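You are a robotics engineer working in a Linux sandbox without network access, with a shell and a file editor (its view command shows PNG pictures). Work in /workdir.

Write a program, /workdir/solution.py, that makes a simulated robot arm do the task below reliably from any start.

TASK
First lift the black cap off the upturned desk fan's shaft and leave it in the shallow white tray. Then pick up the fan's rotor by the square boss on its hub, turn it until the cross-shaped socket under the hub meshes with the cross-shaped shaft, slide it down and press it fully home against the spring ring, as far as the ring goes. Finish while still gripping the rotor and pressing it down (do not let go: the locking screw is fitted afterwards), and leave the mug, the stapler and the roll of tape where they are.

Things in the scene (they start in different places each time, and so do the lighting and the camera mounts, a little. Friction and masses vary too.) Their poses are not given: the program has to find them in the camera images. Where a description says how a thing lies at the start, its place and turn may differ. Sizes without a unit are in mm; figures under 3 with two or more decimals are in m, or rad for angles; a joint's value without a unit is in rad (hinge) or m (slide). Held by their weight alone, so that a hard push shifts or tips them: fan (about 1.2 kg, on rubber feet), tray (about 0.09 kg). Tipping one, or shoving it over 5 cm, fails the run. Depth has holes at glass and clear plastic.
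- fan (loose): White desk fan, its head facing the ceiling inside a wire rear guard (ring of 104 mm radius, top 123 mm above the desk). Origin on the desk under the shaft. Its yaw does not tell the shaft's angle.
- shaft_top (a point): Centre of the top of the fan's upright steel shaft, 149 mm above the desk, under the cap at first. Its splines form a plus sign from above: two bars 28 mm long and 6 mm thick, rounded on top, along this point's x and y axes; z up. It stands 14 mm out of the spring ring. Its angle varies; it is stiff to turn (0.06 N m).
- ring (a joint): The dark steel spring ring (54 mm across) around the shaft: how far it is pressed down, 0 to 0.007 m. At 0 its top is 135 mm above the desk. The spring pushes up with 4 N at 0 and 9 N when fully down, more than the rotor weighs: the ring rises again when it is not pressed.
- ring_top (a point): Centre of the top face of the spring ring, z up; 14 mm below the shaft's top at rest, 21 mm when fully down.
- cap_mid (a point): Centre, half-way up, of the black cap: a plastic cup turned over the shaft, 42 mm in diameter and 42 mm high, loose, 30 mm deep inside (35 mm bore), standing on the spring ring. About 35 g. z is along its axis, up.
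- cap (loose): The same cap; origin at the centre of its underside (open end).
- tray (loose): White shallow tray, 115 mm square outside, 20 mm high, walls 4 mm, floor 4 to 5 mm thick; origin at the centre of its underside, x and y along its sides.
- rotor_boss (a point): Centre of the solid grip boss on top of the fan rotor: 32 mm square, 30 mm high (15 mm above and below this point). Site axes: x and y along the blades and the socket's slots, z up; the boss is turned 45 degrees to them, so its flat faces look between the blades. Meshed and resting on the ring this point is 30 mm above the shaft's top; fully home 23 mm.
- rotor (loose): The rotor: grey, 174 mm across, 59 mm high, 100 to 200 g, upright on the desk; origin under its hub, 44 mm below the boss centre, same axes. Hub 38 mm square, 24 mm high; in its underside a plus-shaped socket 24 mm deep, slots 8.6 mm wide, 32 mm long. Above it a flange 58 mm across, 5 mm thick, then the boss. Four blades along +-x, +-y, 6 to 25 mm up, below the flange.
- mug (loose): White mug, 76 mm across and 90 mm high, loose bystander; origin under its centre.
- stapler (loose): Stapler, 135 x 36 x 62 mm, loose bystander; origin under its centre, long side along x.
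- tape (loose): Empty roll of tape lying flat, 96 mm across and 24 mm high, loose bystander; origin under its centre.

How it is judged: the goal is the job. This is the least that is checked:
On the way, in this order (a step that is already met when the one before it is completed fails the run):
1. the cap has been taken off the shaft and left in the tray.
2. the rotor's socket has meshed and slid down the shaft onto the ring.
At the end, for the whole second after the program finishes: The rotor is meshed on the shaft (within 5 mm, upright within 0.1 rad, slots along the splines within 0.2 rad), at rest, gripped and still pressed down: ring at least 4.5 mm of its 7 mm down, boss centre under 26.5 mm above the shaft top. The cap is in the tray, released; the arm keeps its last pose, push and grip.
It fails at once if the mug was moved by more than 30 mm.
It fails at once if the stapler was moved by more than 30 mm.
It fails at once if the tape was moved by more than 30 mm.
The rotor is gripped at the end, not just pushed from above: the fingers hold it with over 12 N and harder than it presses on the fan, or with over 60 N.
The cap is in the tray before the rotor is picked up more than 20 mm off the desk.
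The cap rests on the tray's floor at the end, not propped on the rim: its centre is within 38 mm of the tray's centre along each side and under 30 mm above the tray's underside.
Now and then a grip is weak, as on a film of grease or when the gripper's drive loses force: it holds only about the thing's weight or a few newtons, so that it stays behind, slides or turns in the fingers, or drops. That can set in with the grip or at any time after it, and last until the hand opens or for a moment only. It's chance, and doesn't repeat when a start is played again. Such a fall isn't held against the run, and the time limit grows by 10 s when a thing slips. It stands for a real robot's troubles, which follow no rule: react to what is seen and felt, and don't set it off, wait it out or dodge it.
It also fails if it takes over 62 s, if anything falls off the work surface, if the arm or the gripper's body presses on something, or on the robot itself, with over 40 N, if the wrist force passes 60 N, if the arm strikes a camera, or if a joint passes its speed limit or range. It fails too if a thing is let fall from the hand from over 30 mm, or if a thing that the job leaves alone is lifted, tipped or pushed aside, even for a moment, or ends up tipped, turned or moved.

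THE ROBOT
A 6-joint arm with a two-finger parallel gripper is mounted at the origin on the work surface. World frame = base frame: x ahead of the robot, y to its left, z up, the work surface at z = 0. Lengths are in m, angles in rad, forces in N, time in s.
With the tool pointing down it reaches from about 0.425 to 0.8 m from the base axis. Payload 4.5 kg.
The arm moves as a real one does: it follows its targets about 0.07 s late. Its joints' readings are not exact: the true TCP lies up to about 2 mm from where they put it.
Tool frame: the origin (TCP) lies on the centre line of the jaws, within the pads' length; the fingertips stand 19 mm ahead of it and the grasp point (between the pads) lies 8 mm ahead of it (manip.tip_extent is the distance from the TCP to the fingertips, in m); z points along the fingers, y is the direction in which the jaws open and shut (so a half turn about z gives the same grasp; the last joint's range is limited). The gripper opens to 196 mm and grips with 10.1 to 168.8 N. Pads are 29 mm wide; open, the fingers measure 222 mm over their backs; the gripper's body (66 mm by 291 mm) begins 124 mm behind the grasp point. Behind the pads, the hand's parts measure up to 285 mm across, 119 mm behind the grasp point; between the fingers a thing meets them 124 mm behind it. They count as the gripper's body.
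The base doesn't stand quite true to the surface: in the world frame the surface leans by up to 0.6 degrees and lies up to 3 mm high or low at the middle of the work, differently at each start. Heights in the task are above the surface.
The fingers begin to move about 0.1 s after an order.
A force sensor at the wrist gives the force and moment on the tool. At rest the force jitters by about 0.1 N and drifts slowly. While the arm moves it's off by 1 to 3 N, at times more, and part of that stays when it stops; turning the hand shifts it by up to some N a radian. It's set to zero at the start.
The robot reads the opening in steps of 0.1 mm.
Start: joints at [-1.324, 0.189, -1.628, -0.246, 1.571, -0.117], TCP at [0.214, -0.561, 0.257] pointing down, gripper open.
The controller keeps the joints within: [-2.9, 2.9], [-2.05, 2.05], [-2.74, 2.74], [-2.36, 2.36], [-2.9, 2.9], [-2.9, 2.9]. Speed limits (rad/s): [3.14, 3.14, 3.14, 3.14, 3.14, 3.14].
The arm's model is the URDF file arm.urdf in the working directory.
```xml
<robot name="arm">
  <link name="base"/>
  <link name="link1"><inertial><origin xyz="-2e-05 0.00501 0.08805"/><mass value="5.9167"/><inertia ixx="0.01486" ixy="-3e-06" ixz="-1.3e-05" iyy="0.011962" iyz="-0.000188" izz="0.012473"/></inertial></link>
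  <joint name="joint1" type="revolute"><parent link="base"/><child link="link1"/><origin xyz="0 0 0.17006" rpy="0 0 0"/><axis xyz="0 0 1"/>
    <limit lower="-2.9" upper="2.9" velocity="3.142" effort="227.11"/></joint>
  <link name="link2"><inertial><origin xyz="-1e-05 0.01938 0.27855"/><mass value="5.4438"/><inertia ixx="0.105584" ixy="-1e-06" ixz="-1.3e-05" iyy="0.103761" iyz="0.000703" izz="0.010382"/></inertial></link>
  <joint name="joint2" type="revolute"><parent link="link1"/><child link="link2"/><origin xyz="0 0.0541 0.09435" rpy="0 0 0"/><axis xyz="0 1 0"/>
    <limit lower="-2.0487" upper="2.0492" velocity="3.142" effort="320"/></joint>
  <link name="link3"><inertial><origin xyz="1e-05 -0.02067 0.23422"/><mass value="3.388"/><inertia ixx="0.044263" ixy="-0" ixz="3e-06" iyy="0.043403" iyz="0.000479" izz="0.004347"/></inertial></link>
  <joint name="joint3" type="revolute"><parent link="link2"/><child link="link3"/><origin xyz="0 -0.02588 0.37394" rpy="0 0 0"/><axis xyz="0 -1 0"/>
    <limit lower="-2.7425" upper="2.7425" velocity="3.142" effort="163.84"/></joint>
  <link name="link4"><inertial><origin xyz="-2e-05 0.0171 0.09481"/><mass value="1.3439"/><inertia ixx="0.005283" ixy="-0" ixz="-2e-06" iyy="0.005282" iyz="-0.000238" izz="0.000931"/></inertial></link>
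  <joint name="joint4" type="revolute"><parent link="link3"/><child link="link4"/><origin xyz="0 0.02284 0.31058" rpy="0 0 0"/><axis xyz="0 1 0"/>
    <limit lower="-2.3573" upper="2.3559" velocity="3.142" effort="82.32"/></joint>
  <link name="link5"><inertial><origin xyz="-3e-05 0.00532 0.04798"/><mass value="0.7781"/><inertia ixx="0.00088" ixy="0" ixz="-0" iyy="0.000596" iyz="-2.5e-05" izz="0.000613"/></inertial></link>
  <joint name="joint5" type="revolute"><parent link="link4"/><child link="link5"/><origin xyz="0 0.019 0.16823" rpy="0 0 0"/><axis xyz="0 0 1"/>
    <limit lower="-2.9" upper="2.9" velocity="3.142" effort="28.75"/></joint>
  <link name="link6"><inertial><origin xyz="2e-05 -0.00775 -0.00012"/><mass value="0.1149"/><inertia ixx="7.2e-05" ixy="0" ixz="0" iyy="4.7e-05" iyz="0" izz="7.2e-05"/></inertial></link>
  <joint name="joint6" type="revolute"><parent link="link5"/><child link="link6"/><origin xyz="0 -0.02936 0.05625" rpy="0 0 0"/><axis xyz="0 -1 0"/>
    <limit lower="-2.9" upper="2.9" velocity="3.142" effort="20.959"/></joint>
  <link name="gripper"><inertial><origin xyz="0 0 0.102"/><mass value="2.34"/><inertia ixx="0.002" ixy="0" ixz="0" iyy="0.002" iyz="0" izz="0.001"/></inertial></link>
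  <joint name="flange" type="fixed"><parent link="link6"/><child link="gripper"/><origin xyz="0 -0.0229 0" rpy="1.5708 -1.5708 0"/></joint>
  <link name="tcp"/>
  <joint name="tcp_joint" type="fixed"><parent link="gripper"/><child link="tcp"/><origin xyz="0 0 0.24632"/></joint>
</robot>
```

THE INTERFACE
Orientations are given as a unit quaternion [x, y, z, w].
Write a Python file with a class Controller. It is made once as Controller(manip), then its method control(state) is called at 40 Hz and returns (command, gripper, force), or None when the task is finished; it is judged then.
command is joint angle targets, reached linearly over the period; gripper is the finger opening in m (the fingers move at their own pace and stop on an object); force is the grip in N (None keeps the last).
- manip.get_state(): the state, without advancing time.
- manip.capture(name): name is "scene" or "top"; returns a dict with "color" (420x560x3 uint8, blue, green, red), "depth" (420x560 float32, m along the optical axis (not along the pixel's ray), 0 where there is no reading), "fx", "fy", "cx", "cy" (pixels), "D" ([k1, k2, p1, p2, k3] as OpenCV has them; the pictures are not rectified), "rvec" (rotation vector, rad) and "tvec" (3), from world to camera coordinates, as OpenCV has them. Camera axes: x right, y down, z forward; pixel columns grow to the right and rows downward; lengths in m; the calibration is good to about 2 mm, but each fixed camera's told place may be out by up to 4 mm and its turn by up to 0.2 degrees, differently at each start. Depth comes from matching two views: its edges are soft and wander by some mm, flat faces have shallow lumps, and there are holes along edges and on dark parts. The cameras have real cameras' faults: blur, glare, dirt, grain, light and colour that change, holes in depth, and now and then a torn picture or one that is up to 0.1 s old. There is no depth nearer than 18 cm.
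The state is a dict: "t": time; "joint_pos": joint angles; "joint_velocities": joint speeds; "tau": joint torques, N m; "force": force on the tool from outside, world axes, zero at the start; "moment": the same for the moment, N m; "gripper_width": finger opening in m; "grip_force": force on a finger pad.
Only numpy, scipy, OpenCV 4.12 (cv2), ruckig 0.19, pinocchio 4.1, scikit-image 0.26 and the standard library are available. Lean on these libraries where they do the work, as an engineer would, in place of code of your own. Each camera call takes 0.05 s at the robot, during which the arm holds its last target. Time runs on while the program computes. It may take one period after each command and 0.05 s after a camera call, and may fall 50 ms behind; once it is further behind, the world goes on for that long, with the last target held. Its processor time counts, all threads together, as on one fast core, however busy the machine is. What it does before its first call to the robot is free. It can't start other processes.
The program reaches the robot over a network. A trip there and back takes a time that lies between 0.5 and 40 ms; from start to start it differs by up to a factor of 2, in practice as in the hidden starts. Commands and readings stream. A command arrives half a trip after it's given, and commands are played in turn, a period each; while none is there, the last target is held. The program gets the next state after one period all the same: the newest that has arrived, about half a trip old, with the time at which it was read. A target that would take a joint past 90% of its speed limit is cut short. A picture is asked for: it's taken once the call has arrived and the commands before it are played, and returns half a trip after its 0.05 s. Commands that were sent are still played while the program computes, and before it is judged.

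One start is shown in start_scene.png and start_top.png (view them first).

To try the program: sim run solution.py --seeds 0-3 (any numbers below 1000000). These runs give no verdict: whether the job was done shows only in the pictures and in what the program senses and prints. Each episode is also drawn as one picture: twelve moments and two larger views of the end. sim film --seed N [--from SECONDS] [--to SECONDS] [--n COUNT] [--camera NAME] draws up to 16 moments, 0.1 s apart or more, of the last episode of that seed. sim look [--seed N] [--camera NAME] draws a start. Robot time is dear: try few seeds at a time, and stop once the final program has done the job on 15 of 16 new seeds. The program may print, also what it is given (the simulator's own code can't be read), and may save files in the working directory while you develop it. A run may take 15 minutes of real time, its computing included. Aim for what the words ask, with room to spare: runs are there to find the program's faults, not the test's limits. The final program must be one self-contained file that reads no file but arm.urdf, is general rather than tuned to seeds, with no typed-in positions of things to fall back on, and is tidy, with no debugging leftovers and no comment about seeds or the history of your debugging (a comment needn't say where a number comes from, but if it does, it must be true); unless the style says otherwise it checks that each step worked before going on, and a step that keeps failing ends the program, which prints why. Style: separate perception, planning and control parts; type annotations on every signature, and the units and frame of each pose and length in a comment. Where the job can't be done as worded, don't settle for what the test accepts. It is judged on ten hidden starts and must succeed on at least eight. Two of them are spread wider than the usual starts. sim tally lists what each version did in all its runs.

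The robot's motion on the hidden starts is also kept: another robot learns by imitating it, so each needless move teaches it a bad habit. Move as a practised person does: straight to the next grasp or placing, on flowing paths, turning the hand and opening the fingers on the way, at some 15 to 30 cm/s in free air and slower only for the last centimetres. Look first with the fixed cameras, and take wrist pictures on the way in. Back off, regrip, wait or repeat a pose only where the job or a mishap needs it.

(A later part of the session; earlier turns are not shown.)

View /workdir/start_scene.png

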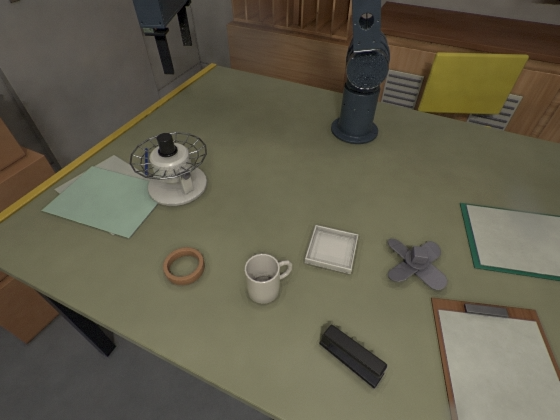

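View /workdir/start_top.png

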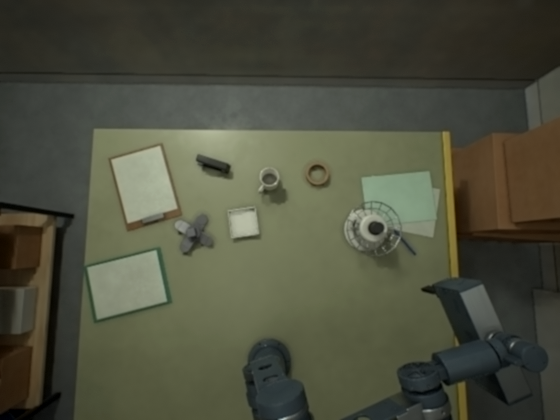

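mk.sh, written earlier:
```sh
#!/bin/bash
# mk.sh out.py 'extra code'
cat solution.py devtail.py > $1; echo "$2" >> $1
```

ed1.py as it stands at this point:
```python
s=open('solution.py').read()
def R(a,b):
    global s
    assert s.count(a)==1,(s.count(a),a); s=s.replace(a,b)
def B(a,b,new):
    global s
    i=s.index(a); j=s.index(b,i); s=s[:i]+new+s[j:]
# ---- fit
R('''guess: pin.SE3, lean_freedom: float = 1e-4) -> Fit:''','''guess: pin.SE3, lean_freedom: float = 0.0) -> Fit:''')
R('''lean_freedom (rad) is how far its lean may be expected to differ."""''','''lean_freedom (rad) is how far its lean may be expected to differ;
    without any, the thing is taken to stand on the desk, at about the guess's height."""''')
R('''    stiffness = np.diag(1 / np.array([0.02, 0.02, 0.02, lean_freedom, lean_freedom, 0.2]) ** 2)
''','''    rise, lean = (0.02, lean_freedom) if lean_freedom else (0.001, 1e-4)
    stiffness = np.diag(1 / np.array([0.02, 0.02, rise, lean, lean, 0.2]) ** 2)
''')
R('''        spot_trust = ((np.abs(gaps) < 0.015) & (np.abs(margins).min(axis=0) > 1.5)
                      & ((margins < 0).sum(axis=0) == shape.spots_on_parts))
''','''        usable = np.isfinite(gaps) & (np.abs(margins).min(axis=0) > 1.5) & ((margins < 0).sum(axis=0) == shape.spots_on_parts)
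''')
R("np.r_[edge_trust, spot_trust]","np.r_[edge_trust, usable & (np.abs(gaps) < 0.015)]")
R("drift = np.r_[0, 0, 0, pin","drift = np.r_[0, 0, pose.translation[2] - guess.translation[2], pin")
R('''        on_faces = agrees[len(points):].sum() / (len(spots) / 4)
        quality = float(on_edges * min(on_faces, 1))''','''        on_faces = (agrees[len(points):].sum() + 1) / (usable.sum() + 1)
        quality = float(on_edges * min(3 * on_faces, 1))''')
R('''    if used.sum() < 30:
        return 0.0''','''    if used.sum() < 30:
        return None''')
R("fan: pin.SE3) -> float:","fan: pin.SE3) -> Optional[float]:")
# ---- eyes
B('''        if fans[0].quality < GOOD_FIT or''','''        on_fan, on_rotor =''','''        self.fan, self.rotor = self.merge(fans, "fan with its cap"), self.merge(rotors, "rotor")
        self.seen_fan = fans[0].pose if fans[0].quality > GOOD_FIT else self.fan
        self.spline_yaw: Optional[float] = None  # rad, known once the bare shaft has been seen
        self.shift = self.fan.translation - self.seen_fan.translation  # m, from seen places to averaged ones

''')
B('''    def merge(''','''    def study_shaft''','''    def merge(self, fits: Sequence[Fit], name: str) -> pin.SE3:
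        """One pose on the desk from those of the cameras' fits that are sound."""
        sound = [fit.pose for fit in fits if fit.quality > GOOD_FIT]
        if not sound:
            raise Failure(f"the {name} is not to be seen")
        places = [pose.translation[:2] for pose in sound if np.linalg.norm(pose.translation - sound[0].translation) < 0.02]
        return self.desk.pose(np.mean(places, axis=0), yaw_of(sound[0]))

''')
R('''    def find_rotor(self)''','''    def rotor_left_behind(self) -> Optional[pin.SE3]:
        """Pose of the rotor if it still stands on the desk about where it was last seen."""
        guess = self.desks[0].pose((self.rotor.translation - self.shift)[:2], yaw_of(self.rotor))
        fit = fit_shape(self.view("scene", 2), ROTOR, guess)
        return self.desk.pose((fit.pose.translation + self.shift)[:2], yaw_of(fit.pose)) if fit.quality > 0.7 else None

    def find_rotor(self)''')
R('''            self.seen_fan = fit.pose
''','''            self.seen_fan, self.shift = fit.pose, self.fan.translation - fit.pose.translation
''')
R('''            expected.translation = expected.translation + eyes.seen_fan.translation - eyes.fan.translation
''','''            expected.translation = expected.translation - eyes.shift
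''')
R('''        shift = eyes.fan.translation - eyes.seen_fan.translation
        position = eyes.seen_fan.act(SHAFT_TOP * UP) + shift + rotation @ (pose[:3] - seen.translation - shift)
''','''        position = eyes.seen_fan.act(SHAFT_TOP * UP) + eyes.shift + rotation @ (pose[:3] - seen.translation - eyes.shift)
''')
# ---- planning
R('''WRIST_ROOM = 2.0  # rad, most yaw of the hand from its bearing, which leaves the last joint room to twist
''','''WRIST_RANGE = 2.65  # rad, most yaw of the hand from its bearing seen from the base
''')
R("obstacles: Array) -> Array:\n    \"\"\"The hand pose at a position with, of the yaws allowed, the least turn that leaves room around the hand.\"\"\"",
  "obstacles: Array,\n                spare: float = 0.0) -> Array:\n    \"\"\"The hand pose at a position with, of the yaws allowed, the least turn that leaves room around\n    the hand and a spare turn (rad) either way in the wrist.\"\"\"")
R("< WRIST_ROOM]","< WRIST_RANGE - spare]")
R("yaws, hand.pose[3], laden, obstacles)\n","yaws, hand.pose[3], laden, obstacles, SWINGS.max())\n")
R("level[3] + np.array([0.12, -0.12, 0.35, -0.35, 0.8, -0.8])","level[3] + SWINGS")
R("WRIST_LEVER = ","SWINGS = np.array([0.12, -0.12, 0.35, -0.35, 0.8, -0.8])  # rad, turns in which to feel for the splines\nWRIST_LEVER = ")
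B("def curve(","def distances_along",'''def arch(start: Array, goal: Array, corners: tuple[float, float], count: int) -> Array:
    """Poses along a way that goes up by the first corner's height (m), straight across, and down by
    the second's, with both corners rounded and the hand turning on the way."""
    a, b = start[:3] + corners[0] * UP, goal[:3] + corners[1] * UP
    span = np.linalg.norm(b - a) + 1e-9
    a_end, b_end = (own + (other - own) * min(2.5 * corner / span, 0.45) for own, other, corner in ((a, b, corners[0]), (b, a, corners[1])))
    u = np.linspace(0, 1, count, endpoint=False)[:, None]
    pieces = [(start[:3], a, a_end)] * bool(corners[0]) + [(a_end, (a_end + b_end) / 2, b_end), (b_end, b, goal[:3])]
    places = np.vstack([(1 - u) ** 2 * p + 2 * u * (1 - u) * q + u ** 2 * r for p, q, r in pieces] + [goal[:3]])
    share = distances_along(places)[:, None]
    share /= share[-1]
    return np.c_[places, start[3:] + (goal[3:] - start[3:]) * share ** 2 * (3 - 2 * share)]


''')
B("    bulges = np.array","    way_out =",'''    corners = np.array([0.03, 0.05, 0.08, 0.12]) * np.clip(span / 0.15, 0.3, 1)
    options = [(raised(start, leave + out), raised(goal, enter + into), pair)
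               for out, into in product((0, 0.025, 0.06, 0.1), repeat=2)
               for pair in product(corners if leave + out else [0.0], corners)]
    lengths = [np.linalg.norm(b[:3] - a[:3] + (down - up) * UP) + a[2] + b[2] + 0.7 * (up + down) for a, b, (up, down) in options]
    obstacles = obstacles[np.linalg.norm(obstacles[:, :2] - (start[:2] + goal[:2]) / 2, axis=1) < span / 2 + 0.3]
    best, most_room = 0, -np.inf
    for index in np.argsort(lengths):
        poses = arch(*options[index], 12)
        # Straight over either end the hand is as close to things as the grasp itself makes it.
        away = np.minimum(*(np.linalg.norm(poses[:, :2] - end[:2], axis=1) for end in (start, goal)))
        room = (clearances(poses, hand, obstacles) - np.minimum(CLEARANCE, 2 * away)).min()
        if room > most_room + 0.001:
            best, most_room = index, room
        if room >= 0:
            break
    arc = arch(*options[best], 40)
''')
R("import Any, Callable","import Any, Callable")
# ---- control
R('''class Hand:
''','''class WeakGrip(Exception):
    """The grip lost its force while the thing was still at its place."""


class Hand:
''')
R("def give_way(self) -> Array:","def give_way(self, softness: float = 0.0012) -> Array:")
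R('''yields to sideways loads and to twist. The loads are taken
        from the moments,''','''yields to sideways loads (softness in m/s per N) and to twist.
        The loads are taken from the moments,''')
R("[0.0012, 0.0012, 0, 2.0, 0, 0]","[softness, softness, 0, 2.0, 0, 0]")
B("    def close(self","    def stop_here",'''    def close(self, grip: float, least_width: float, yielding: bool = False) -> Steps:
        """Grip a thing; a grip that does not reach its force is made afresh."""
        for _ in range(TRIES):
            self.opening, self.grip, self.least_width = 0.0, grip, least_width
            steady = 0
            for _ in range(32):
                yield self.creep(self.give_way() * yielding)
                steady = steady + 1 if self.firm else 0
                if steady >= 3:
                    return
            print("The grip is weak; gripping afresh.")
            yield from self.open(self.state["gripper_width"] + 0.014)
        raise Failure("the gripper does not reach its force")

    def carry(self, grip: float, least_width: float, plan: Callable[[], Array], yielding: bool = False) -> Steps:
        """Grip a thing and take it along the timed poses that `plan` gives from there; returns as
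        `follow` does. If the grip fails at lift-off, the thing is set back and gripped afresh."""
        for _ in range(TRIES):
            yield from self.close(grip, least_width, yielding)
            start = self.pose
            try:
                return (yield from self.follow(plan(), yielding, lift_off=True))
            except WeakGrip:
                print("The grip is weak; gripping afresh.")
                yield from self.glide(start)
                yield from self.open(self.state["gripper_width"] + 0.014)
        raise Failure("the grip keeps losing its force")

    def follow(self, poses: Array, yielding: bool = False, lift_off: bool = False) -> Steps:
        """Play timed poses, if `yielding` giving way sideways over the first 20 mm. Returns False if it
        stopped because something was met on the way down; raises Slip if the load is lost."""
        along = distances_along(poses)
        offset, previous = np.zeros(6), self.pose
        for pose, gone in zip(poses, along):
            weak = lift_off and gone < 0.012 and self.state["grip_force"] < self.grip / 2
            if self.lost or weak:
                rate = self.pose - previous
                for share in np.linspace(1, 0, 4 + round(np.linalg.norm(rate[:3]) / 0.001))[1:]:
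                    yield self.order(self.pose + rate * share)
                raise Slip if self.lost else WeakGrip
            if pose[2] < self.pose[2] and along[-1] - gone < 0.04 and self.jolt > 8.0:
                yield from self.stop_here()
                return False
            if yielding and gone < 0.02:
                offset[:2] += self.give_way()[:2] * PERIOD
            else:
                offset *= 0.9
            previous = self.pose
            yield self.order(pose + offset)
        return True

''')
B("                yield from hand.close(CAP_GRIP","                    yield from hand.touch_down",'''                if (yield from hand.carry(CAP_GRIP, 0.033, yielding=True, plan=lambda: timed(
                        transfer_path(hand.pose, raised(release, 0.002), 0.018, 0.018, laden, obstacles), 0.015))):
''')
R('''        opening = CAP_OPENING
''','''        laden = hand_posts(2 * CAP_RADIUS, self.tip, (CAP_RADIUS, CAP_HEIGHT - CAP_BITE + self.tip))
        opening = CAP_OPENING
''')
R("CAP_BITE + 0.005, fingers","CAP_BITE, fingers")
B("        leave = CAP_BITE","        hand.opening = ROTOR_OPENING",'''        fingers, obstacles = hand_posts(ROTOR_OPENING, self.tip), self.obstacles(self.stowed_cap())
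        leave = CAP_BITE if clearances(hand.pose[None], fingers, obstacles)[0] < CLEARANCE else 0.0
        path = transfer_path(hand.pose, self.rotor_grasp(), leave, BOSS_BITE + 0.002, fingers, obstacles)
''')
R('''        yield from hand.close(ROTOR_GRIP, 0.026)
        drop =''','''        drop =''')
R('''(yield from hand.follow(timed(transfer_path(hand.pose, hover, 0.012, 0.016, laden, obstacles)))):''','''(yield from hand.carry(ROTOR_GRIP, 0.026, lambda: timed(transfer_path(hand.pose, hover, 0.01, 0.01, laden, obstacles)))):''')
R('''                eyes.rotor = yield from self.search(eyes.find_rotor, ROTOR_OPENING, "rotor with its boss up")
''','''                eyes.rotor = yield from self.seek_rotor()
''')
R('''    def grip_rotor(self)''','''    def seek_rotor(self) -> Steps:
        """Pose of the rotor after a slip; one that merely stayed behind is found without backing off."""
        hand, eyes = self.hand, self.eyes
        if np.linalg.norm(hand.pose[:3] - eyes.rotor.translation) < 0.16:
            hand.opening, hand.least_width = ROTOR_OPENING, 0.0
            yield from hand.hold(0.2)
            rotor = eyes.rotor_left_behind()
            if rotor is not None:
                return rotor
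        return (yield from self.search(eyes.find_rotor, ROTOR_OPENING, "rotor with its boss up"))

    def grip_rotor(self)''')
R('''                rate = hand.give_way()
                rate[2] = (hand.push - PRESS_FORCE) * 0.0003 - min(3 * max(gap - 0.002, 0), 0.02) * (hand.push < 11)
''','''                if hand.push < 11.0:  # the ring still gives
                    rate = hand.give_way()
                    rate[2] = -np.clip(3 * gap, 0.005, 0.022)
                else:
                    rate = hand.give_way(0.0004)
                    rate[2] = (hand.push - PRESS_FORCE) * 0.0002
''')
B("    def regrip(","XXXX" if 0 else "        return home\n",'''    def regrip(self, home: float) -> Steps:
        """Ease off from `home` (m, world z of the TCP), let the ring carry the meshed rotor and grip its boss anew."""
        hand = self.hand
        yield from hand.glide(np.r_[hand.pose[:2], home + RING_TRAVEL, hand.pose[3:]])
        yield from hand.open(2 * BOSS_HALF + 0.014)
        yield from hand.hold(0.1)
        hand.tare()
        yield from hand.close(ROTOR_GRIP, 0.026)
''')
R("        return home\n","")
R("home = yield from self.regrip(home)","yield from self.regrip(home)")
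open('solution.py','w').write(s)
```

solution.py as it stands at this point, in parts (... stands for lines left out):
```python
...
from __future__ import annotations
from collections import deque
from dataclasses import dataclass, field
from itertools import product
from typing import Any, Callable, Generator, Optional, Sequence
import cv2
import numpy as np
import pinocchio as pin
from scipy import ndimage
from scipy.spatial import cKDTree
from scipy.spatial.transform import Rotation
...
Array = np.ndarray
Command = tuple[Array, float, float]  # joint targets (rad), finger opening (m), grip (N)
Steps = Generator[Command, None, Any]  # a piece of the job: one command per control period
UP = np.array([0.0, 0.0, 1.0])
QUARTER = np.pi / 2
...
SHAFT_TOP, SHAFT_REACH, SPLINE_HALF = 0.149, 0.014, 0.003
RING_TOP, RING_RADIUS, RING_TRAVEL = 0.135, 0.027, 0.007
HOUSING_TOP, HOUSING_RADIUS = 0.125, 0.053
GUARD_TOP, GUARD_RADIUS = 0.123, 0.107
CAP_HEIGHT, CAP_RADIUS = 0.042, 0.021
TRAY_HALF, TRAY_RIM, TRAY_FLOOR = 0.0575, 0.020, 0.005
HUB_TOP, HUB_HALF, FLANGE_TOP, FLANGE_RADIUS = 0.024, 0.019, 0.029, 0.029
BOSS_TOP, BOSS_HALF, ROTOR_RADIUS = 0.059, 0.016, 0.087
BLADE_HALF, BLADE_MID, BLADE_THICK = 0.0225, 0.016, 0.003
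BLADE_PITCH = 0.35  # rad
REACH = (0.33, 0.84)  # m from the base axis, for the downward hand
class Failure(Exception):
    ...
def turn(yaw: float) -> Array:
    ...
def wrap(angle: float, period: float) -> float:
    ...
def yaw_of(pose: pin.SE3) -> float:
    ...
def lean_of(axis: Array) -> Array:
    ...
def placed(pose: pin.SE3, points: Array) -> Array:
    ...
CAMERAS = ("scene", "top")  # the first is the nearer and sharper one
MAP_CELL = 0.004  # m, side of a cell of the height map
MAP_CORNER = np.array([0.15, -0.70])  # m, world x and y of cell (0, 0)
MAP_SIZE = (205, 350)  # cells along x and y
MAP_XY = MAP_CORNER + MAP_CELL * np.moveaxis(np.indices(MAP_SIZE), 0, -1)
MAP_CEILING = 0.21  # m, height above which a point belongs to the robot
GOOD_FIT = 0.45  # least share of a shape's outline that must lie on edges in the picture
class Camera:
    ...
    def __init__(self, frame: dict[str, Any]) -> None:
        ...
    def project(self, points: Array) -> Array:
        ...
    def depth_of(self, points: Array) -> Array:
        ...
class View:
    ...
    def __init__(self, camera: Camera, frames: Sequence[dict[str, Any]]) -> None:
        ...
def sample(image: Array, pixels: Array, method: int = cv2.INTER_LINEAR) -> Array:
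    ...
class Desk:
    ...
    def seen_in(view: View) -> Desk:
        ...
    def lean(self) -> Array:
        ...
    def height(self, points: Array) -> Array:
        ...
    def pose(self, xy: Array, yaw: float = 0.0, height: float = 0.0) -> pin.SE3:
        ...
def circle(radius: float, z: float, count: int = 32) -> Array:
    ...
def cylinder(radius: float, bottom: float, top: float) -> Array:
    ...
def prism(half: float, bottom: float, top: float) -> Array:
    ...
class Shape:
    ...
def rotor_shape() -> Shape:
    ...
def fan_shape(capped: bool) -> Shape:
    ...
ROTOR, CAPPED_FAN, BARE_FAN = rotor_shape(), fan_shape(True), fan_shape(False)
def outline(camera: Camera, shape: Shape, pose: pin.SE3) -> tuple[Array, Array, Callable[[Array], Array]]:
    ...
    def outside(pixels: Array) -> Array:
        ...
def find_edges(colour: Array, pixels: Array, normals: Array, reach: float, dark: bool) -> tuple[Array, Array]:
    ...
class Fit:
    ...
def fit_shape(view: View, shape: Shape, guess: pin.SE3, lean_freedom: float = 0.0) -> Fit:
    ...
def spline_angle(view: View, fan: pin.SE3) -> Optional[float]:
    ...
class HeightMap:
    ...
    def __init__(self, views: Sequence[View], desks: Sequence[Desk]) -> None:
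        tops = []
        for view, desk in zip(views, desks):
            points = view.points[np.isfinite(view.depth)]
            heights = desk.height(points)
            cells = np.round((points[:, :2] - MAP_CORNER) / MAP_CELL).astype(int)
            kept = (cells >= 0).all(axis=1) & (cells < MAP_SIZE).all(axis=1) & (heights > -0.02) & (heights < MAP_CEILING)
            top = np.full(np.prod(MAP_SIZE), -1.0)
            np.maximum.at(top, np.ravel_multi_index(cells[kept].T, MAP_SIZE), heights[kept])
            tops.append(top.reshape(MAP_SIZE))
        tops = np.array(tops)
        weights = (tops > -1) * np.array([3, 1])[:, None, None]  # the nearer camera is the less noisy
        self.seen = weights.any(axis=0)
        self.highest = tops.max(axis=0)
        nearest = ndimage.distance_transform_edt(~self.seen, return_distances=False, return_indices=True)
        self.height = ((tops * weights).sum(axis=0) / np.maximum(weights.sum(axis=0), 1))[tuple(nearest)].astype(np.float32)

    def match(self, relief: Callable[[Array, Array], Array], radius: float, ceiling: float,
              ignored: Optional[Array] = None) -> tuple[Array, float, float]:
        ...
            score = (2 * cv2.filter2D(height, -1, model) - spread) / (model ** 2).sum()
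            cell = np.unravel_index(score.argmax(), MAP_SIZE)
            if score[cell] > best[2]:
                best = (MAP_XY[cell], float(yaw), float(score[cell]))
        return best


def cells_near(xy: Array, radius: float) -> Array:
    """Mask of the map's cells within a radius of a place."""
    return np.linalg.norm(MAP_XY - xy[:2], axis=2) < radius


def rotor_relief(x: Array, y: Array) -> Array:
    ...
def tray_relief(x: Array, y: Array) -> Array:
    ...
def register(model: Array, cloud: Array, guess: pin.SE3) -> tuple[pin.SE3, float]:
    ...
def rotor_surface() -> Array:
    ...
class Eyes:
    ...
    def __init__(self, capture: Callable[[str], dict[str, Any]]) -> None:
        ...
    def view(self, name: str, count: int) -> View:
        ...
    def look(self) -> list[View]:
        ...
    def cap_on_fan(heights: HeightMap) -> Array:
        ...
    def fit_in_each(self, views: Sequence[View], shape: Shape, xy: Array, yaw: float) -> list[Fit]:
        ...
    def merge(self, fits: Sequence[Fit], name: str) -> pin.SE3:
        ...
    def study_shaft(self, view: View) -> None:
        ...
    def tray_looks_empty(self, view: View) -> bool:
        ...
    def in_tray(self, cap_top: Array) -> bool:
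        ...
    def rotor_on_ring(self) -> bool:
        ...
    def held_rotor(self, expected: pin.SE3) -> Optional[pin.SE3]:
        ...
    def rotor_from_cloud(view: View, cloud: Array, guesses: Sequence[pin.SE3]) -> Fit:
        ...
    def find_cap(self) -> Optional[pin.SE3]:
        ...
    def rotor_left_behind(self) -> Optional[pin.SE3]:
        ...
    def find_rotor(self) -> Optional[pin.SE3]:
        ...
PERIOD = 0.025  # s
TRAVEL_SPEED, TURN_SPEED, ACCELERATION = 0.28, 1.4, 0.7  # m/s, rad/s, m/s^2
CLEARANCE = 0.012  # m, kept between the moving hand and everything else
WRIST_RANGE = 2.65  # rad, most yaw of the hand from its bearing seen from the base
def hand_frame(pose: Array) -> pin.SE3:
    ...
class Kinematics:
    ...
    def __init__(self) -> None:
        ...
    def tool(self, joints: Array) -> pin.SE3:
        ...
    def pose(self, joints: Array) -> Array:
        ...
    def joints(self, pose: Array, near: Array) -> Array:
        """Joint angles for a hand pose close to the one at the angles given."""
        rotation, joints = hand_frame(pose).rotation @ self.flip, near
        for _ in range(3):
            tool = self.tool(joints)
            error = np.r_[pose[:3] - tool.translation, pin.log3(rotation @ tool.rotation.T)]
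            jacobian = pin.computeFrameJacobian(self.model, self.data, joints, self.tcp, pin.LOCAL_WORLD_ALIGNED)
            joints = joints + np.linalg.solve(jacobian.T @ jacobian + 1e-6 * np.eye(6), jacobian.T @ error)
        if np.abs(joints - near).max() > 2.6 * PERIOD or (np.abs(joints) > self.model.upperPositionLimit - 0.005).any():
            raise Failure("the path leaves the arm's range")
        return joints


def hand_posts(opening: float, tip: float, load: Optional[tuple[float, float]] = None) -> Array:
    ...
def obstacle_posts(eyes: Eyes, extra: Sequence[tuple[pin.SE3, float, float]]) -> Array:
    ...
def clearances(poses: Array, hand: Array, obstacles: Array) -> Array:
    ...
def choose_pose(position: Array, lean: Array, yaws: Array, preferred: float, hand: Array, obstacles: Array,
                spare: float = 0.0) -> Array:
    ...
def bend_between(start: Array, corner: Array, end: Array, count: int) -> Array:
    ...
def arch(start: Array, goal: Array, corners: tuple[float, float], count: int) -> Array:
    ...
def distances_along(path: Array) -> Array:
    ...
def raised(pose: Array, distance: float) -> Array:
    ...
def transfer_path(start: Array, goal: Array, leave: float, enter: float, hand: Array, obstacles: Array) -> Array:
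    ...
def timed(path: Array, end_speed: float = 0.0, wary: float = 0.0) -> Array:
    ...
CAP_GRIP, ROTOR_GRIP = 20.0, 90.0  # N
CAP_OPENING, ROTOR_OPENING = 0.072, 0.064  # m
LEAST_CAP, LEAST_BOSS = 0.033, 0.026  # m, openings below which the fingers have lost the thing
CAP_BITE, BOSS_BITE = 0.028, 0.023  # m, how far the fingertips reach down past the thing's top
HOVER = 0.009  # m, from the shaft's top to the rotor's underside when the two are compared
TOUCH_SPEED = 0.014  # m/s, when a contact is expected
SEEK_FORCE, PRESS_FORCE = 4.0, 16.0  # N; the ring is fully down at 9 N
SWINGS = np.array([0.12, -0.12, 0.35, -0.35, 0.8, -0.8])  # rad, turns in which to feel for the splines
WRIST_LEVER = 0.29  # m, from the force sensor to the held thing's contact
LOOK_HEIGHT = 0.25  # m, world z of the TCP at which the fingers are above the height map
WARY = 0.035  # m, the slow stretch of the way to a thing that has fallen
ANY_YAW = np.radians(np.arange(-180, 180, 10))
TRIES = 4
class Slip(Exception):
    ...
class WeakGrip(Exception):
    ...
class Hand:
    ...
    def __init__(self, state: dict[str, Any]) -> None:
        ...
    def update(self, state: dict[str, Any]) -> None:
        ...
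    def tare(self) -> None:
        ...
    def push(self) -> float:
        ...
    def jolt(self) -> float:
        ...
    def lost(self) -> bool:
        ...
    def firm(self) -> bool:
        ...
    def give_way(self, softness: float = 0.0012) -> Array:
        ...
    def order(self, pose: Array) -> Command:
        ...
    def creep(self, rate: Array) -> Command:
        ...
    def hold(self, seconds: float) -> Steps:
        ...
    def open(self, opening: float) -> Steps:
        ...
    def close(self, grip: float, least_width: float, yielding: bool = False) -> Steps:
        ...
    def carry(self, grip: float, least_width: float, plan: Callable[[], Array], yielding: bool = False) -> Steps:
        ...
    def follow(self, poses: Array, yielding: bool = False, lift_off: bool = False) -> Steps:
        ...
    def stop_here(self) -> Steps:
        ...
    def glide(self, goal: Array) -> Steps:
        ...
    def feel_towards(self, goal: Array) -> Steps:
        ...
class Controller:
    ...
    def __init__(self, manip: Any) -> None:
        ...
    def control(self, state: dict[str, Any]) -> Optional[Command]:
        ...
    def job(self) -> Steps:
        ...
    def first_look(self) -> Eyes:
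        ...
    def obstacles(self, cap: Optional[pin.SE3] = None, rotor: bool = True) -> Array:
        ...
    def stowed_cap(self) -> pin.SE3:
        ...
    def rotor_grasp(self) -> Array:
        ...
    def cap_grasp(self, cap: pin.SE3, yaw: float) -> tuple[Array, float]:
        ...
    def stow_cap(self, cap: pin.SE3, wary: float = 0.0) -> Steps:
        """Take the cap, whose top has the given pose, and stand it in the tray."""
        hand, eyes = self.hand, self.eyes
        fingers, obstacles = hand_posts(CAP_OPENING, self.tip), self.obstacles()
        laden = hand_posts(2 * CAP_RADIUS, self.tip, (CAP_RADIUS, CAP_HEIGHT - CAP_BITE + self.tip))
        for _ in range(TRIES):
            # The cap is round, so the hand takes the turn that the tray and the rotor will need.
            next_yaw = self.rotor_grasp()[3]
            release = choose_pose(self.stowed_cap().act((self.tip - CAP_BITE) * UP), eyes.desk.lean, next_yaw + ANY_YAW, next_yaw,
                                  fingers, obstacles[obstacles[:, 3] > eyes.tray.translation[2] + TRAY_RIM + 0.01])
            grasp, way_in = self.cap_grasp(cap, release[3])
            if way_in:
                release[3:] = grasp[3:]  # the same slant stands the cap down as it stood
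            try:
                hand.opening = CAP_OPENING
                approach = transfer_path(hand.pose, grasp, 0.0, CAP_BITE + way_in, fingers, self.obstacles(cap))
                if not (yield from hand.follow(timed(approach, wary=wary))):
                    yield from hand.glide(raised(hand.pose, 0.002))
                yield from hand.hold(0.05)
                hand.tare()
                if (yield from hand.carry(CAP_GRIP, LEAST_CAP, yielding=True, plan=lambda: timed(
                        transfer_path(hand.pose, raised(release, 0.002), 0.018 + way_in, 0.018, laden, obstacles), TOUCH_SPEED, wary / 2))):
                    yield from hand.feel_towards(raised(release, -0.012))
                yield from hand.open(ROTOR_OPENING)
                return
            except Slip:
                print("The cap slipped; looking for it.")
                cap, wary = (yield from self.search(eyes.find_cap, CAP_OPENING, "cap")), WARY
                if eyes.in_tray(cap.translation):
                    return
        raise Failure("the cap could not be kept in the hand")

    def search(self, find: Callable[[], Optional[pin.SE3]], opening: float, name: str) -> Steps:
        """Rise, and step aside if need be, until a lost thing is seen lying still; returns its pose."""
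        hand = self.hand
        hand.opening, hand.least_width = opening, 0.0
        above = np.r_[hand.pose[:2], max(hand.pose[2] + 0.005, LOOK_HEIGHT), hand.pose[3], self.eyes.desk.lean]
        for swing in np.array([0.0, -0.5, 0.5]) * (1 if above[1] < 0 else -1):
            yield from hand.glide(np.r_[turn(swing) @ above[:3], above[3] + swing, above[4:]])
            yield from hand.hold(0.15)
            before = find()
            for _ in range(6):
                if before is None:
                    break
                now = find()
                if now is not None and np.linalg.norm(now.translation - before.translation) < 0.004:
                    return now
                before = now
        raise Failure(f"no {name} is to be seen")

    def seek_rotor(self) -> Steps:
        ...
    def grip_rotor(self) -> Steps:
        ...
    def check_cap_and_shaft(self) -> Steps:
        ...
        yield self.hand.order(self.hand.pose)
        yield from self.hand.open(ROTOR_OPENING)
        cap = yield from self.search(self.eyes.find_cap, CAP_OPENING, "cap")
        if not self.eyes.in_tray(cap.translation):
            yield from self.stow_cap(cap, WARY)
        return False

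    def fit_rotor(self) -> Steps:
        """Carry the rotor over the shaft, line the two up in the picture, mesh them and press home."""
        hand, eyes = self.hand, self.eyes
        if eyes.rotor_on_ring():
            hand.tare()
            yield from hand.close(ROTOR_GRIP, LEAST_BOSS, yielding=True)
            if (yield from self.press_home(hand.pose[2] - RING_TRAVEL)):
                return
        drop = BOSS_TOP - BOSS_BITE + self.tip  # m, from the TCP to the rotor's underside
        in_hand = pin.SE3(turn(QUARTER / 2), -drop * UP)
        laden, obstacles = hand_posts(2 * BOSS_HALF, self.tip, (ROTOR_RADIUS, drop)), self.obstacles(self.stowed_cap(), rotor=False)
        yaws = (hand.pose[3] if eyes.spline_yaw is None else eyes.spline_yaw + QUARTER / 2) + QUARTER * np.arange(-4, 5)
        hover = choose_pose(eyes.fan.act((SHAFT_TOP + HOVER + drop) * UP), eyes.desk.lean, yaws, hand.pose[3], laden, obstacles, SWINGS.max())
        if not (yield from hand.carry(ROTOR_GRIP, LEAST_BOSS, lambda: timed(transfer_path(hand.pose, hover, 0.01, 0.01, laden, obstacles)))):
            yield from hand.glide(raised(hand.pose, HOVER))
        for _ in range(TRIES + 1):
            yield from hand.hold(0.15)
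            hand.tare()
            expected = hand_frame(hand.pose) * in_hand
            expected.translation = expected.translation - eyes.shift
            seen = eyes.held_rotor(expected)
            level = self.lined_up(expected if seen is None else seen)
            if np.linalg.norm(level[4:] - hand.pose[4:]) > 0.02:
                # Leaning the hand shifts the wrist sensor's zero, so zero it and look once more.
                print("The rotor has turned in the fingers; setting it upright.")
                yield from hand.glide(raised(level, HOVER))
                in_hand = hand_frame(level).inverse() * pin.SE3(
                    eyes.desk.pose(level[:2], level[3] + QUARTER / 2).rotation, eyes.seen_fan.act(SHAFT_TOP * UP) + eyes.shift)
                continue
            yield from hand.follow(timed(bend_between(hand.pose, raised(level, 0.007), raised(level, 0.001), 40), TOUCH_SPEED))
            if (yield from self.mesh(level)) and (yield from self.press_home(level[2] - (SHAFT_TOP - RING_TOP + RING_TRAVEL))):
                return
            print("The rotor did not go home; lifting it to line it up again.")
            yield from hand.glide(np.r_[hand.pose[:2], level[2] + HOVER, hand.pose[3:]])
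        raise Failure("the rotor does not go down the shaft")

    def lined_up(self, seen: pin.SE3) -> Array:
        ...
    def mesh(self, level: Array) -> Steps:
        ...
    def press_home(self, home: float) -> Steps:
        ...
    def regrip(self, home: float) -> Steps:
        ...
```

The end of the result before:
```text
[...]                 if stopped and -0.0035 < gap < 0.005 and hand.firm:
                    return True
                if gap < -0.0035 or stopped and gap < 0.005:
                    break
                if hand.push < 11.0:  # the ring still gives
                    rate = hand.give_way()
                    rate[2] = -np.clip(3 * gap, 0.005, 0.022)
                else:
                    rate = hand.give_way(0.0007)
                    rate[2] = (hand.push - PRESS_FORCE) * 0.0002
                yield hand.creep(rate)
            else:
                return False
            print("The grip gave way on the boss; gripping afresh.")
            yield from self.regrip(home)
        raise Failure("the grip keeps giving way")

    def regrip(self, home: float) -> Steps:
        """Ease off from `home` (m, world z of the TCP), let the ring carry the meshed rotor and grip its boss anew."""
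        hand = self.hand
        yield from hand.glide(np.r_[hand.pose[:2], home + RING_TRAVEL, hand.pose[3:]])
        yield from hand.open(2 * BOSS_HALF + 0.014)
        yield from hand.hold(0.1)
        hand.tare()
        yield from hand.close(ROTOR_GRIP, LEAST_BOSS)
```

```bash
cd /workdir; cat > ed8.py <<'E'
exec(open('ed1.py').read().split('# ---- fit')[0])
B("            expected = hand_frame(hand.pose) * in_hand","                # Leaning the hand",'''            to_seen = pin.SE3(np.eye(3), -eyes.shift) * hand_frame(hand.pose)
            seen = eyes.held_rotor(to_seen * in_hand)
            if seen is not None:
                in_hand = to_seen.inverse() * seen
            level = self.lined_up(to_seen * in_hand)
            if np.linalg.norm(level[4:] - hand.pose[4:]) > 0.02:
''')
B("                in_hand = hand_frame(level).inverse()","                continue\n            yield from hand.follow(timed(bend","")
R("-drop * UP)\n","-drop * UP)  # the rotor in the hand's frame\n")
R("if np.abs(joints - near).max() > 2.6 * PERIOD or (np.abs(joints) > self.model.upperPositionLimit - 0.005).any():",
  "if np.linalg.norm(error) > 0.001 or (np.abs(joints) > self.model.upperPositionLimit - 0.005).any():")
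R("        above = np.r_[hand.pose[:2], max(hand.pose[2] + 0.005, LOOK_HEIGHT), hand.pose[3], self.eyes.desk.lean]\n",
  "        above = np.r_[raised(hand.pose, max(LOOK_HEIGHT - hand.pose[2], 0.005))[:4], self.eyes.desk.lean]\n")
open('solution.py','w').write(s)
E
python ed8.py; which black ruff pyflakes; awk 'length>120{print NR": "$0}' solution.py; wc -l solution.py
```

```text
/bin/pyflakes
258:     profile = np.sqrt(np.maximum(sample(colour, pixels[:, None] + normals[:, None] * offsets[:, None], cv2.INTER_CUBIC), 0))
300:         usable = np.isfinite(gaps) & (np.abs(margins).min(axis=0) > 1.5) & ((margins < 0).sum(axis=0) == shape.spots_on_parts)
328:     crossing = (eye[0] + 1j * eye[1]) + (rays[..., 0] + 1j * rays[..., 1]) * ((levels[:, None, None] - eye[2]) / rays[..., 2])
347:         terms = np.c_[drawn[used], np.transpose([slope[used] for slope in np.gradient(drawn)]), rows, columns, np.ones(len(rows))]
364:             kept = (cells >= 0).all(axis=1) & (cells < MAP_SIZE).all(axis=1) & (heights > -0.02) & (heights < MAP_CEILING)
373:         self.height = ((tops * weights).sum(axis=0) / np.maximum(weights.sum(axis=0), 1))[tuple(nearest)].astype(np.float32)
448:         self.desk = Desk(np.mean([desk.slope for desk in self.desks], axis=0), np.mean([desk.level for desk in self.desks]))
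458:         on_fan, on_rotor = cells_near(self.fan.translation, GUARD_RADIUS + 0.012), cells_near(self.rotor.translation, ROTOR_RADIUS + 0.01)
466:         self.background = np.where(on_rotor & (heights.highest < BOSS_TOP + 0.01), 0, np.minimum(heights.height, HOUSING_TOP))
502:         places = [pose.translation[:2] for pose in sound if np.linalg.norm(pose.translation - sound[0].translation) < 0.02]
565:             on_fan = (np.linalg.norm(view.points[..., :2] - self.fan.translation[:2], axis=2) < HOUSING_RADIUS) & (height > RING_TOP + 0.004)
570:             mask = cv2.morphologyEx(cv2.morphologyEx(mask, cv2.MORPH_CLOSE, square), cv2.MORPH_OPEN, square, iterations=2)
605:             new = (heights.height - ndimage.median_filter(self.background, 3) > 0.009) & (heights.height < MAP_CEILING - 0.01)
610:                 cells = tuple(np.clip(np.round((points[:, :2] - MAP_CORNER) / MAP_CELL).astype(int), 0, np.array(MAP_SIZE) - 1).T)
685:     things = [(eyes.fan, GUARD_RADIUS, GUARD_TOP), (eyes.fan, RING_RADIUS, RING_TOP), (eyes.fan, SHAFT_REACH, SHAFT_TOP), *extra]
686:     return np.vstack([clutter] + [np.r_[pose.translation[:2], radius, pose.translation[2] + top] for pose, radius, top in things])
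726:     a_end, b_end = (own + (other - own) * min(2.5 * corner / span, 0.45) for own, other, corner in ((a, b, corners[0]), (b, a, corners[1])))
751:     lengths = [np.linalg.norm(b[:3] - a[:3] + (down - up) * UP) + a[2] + b[2] + 0.7 * (up + down) for a, b, (up, down) in options]
1048:             release = choose_pose(self.stowed_cap().act((self.tip - CAP_BITE) * UP), eyes.desk.lean, next_yaw + ANY_YAW, next_yaw,
1061:                         transfer_path(hand.pose, raised(release, 0.002), 0.018 + way_in, 0.018, laden, obstacles), TOUCH_SPEED, wary / 2))):
1139:         laden, obstacles = hand_posts(2 * BOSS_HALF, self.tip, (ROTOR_RADIUS, drop)), self.obstacles(self.stowed_cap(), rotor=False)
1141:         hover = choose_pose(eyes.fan.act((SHAFT_TOP + HOVER + drop) * UP), eyes.desk.lean, yaws, hand.pose[3], laden, obstacles, SWINGS.max())
1142:         if not (yield from hand.carry(ROTOR_GRIP, LEAST_BOSS, lambda: timed(transfer_path(hand.pose, hover, 0.01, 0.01, laden, obstacles)))):
1157:             yield from hand.follow(timed(bend_between(hand.pose, raised(level, 0.007), raised(level, 0.001), 40), TOUCH_SPEED))
1158:             if (yield from self.mesh(level)) and (yield from self.press_home(level[2] - (SHAFT_TOP - RING_TOP + RING_TRAVEL))):
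1173:         position = eyes.seen_fan.act(SHAFT_TOP * UP) + eyes.shift + rotation @ (pose[:3] - seen.translation - eyes.shift)
1235 solution.py
which: no black in (/usr/local/sbin:/usr/local/bin:/usr/sbin:/usr/bin:/sbin:/bin)
which: no ruff in (/usr/local/sbin:/usr/local/bin:/usr/sbin:/usr/bin:/sbin:/bin)
```

```bash
cd /workdir; cat > ed9.py <<'E'
exec(open('ed1.py').read().split('# ---- fit')[0])
R("    profile = np.sqrt(np.maximum(sample(colour, pixels[:, None] + normals[:, None] * offsets[:, None], cv2.INTER_CUBIC), 0))",
"    across = pixels[:, None] + normals[:, None] * offsets[:, None]\n    profile = np.sqrt(np.maximum(sample(colour, across, cv2.INTER_CUBIC), 0))")
R("usable = np.isfinite(gaps) & (np.abs(margins).min(axis=0) > 1.5) & ((margins < 0).sum(axis=0) == shape.spots_on_parts)",
"usable = (np.isfinite(gaps) & (np.abs(margins).min(axis=0) > 1.5)\n                  & ((margins < 0).sum(axis=0) == shape.spots_on_parts))")
R("    crossing = (eye[0] + 1j * eye[1]) + (rays[..., 0] + 1j * rays[..., 1]) * ((levels[:, None, None] - eye[2]) / rays[..., 2])\n    crossing = crossing.astype(np.complex64)",
"    depths = (levels[:, None, None] - eye[2]) / rays[..., 2]\n    crossing = (eye[0] + 1j * eye[1] + (rays[..., 0] + 1j * rays[..., 1]) * depths).astype(np.complex64)")
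R("        terms = np.c_[drawn[used], np.transpose([slope[used] for slope in np.gradient(drawn)]), rows, columns, np.ones(len(rows))]",
"        down, right = np.gradient(drawn)\n        terms = np.c_[drawn[used], down[used], right[used], rows, columns, np.ones(len(rows))]")
R("            kept = (cells >= 0).all(axis=1) & (cells < MAP_SIZE).all(axis=1) & (heights > -0.02) & (heights < MAP_CEILING)",
"            kept = ((cells >= 0) & (cells < MAP_SIZE)).all(axis=1) & (heights > -0.02) & (heights < MAP_CEILING)")
R("        self.height = ((tops * weights).sum(axis=0) / np.maximum(weights.sum(axis=0), 1))[tuple(nearest)].astype(np.float32)",
"        mean = (tops * weights).sum(axis=0) / np.maximum(weights.sum(axis=0), 1)\n        self.height = mean[tuple(nearest)].astype(np.float32)  # unseen cells take their nearest neighbour's")
R("        self.seen = weights.any(axis=0)\n",""); R("~self.seen, return_distances=False, return_indices=True","~weights.any(axis=0), return_distances=False, return_indices=True")
R("for desk in self.desks], axis=0), np.mean(","for desk in self.desks], axis=0),\n                         np.mean(")
R("        on_fan, on_rotor = cells_near(self.fan.translation, GUARD_RADIUS + 0.012), cells_near(self.rotor.translation, ROTOR_RADIUS + 0.01)",
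"        on_fan = cells_near(self.fan.translation, GUARD_RADIUS + 0.012)\n        on_rotor = cells_near(self.rotor.translation, ROTOR_RADIUS + 0.01)")
R("        self.background = np.where(on_rotor & (heights.highest < BOSS_TOP + 0.01), 0, np.minimum(heights.height, HOUSING_TOP))",
"        self.background = np.minimum(heights.height, HOUSING_TOP)\n        self.background[on_rotor & (heights.highest < BOSS_TOP + 0.01)] = 0")
R("        places = [pose.translation[:2] for pose in sound if np.linalg.norm(pose.translation - sound[0].translation) < 0.02]",
"        places = [pose.translation[:2] for pose in sound\n                  if np.linalg.norm(pose.translation - sound[0].translation) < 0.02]")
R("            on_fan = (np.linalg.norm(view.points[..., :2] - self.fan.translation[:2], axis=2) < HOUSING_RADIUS) & (height > RING_TOP + 0.004)",
"            from_shaft = np.linalg.norm(view.points[..., :2] - self.fan.translation[:2], axis=2)\n            on_fan = (from_shaft < HOUSING_RADIUS) & (height > RING_TOP + 0.004)")
R("            mask = cv2.morphologyEx(cv2.morphologyEx(mask, cv2.MORPH_CLOSE, square), cv2.MORPH_OPEN, square, iterations=2)",
"            mask = cv2.morphologyEx(mask, cv2.MORPH_CLOSE, square)\n            mask = cv2.morphologyEx(mask, cv2.MORPH_OPEN, square, iterations=2)")
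R("            new = (heights.height - ndimage.median_filter(self.background, 3) > 0.009) & (heights.height < MAP_CEILING - 0.01)",
"            rise = heights.height - ndimage.median_filter(self.background, 3)\n            new = (rise > 0.009) & (heights.height < MAP_CEILING - 0.01)")
R("                cells = tuple(np.clip(np.round((points[:, :2] - MAP_CORNER) / MAP_CELL).astype(int), 0, np.array(MAP_SIZE) - 1).T)",
"                cells = tuple(np.clip(cells_under(points), 0, np.array(MAP_SIZE) - 1).T)")
R("cells = np.round((points[:, :2] - MAP_CORNER) / MAP_CELL).astype(int)","cells = cells_under(points)")
R("def cells_near(",'''def cells_under(points: Array) -> Array:
    """Indices (N x 2) of the map's cells under world points; they may lie off the map."""
    return np.round((points[:, :2] - MAP_CORNER) / MAP_CELL).astype(int)


def cells_near(''')
R("(eyes.fan, RING_RADIUS, RING_TOP), (eyes.fan, SHAFT_REACH","(eyes.fan, RING_RADIUS, RING_TOP),\n              (eyes.fan, SHAFT_REACH")
R("pose.translation[2] + top] for pose","pose.translation[2] + top]\n                                  for pose")
R("    a_end, b_end = (own + (other - own) * min(2.5 * corner / span, 0.45) for own, other, corner in ((a, b, corners[0]), (b, a, corners[1])))",
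"    a_end = a + (b - a) * min(2.5 * corners[0] / span, 0.45)\n    b_end = b + (a - b) * min(2.5 * corners[1] / span, 0.45)")
R("+ 0.7 * (up + down) for a, b","+ 0.7 * (up + down)\n               for a, b")
B("            release = choose_pose(self.stowed_cap()","            grasp, way_in",'''            release = choose_pose(self.stowed_cap().act((self.tip - CAP_BITE) * UP), eyes.desk.lean,
                                  next_yaw + ANY_YAW, next_yaw, fingers, over_rim)
''')
R("        laden = hand_posts(2 * CAP_RADIUS","        over_rim = obstacles[obstacles[:, 3] > eyes.tray.translation[2] + TRAY_RIM + 0.01]\n        laden = hand_posts(2 * CAP_RADIUS")
B("                if (yield from hand.carry(CAP_GRIP","                    yield from hand.feel_towards(raised(release",'''                if (yield from hand.carry(CAP_GRIP, LEAST_CAP, to_tray, yielding=True)):
''')
R('''as it stood
''','''as it stood

            def to_tray() -> Array:
                path = transfer_path(hand.pose, raised(release, 0.002), 0.018 + way_in, 0.018, laden, obstacles)
                return timed(path, TOUCH_SPEED, wary / 2)

''')
B("    def fit_rotor(","            yield from hand.hold(0.15)\n            hand.tare()\n            to_seen",'''    def fit_rotor(self) -> Steps:
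        """Grip the rotor and bring it home; one that fell into mesh only needs pressing."""
        hand = self.hand
        if self.eyes.rotor_on_ring():
            hand.tare()
            yield from hand.close(ROTOR_GRIP, LEAST_BOSS, yielding=True)
            if (yield from self.press_home(hand.pose[2] - RING_TRAVEL)):
                return
        drop = BOSS_TOP - BOSS_BITE + self.tip  # m, from the TCP to the rotor's underside
        yield from self.carry_rotor(drop)
        yield from self.seat_rotor(pin.SE3(turn(QUARTER / 2), -drop * UP))

    def carry_rotor(self, drop: float) -> Steps:
        """Take the rotor, its underside `drop` m below the TCP, over the shaft, turning it to the splines."""
        hand, eyes = self.hand, self.eyes
        laden = hand_posts(2 * BOSS_HALF, self.tip, (ROTOR_RADIUS, drop))
        obstacles = self.obstacles(self.stowed_cap(), rotor=False)
        yaw = hand.pose[3] if eyes.spline_yaw is None else eyes.spline_yaw + QUARTER / 2
        hover = choose_pose(eyes.fan.act((SHAFT_TOP + HOVER + drop) * UP), eyes.desk.lean,
                            yaw + QUARTER * np.arange(-4, 5), hand.pose[3], laden, obstacles, SWINGS.max())

        def to_shaft() -> Array:
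            return timed(transfer_path(hand.pose, hover, 0.01, 0.01, laden, obstacles))

        if not (yield from hand.carry(ROTOR_GRIP, LEAST_BOSS, to_shaft)):
            yield from hand.glide(raised(hand.pose, HOVER))

    def seat_rotor(self, in_hand: pin.SE3) -> Steps:
        """Line the rotor (pose in hand_frame) up with the shaft in the picture, mesh it and press it home."""
        hand, eyes = self.hand, self.eyes
        for _ in range(TRIES + 1):
''')
R("            yield from hand.follow(timed(bend_between(hand.pose, raised(level, 0.007), raised(level, 0.001), 40), TOUCH_SPEED))\n            if (yield from self.mesh(level)) and (yield from self.press_home(level[2] - (SHAFT_TOP - RING_TOP + RING_TRAVEL))):",
"""            path = bend_between(hand.pose, raised(level, 0.007), raised(level, 0.001), 40)
            yield from hand.follow(timed(path, TOUCH_SPEED))
            home = level[2] - (SHAFT_TOP - RING_TOP + RING_TRAVEL)
            if (yield from self.mesh(level)) and (yield from self.press_home(home)):""")
R("        position = eyes.seen_fan.act(SHAFT_TOP * UP) + eyes.shift + rotation @ (pose[:3] - seen.translation - eyes.shift)",
"        socket_to_tcp = pose[:3] - (seen.translation + eyes.shift)\n        position = eyes.seen_fan.act(SHAFT_TOP * UP) + eyes.shift + rotation @ socket_to_tcp")
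open('solution.py','w').write(s)
E
python ed9.py; pyflakes solution.py; awk 'length>120{print NR": "$0}' solution.py; ./mk.sh dev.py ''; sim run dev.py --seeds 20-23
```

```text
seed 20: ran (19.87 s, 0.62 s of it while the program computed)
  peaks (forces smoothed over 0.04 s; joint_speed as a share of its limit): {'wrist_N': 21.23, 'joint_speed': 0.26}
  printed:
    corr [ 2.8  1.2 -9.6  2.9  0.  -0. ] lean [-0.007 -0.   ]
    The grip gave way on the boss; gripping afresh.
    Done: the cap is in the tray and the rotor is home, pressed with 17 N and gripped with 90 N.
    t_done 18.55 final-level [  0.5  -0.4 -24.2   0.6] push 17.3 grip 90.0
    logs/2189528.pkl 13
seed 21: ran (18.81 s, 0.75 s of it while the program computed)
  peaks (forces smoothed over 0.04 s; joint_speed as a share of its limit): {'wrist_N': 18.87, 'joint_speed': 0.31}
  printed:
    corr [ -3.1  -1.9 -10.3   5.3  -0.   -0. ] lean [-0.002  0.002]
    Done: the cap is in the tray and the rotor is home, pressed with 19 N and gripped with 90 N.
    t_done 17.48 final-level [  0.5   0.3 -20.8  -2. ] push 19.0 grip 90.0
    logs/2189442.pkl 13
seed 22: ran (17.94 s, 0.87 s of it while the program computed)
  peaks (forces smoothed over 0.04 s; joint_speed as a share of its limit): {'wrist_N': 19.55, 'joint_speed': 0.33}
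  printed:
    The grip is weak; gripping afresh.
    corr [ 4.5  0.8 -7.4 -3.6  0.   0. ] lean [-0.012  0.011]
    Done: the cap is in the tray and the rotor is home, pressed with 20 N and gripped with 90 N.
    t_done 16.61 final-level [  0.1  -0.2 -21.3  -6. ] push 20.3 grip 90.0
    logs/2189463.pkl 13
seed 23: ran (18.58 s, 0.9 s of it while the program computed)
  peaks (forces smoothed over 0.04 s; joint_speed as a share of its limit): {'wrist_N': 19.14, 'joint_speed': 0.34}
  printed:
    corr [-2.3  0.4 -7.6 -0.8 -0.   0. ] lean [-0.002 -0.006]
    Done: the cap is in the tray and the rotor is home, pressed with 21 N and gripped with 90 N.
    t_done 17.12 final-level [  0.6   0.2 -22.3  -6.2] push 21.0 grip 89.9
    logs/2189399.pkl 13
seed 20 drawn, picture: /workdir/pics/film_34_20.png
seed 21 drawn, picture: /workdir/pics/film_34_21.png
seed 22 drawn, picture: /workdir/pics/film_34_22.png
seed 23 drawn, picture: /workdir/pics/film_34_23.png
4 run
```

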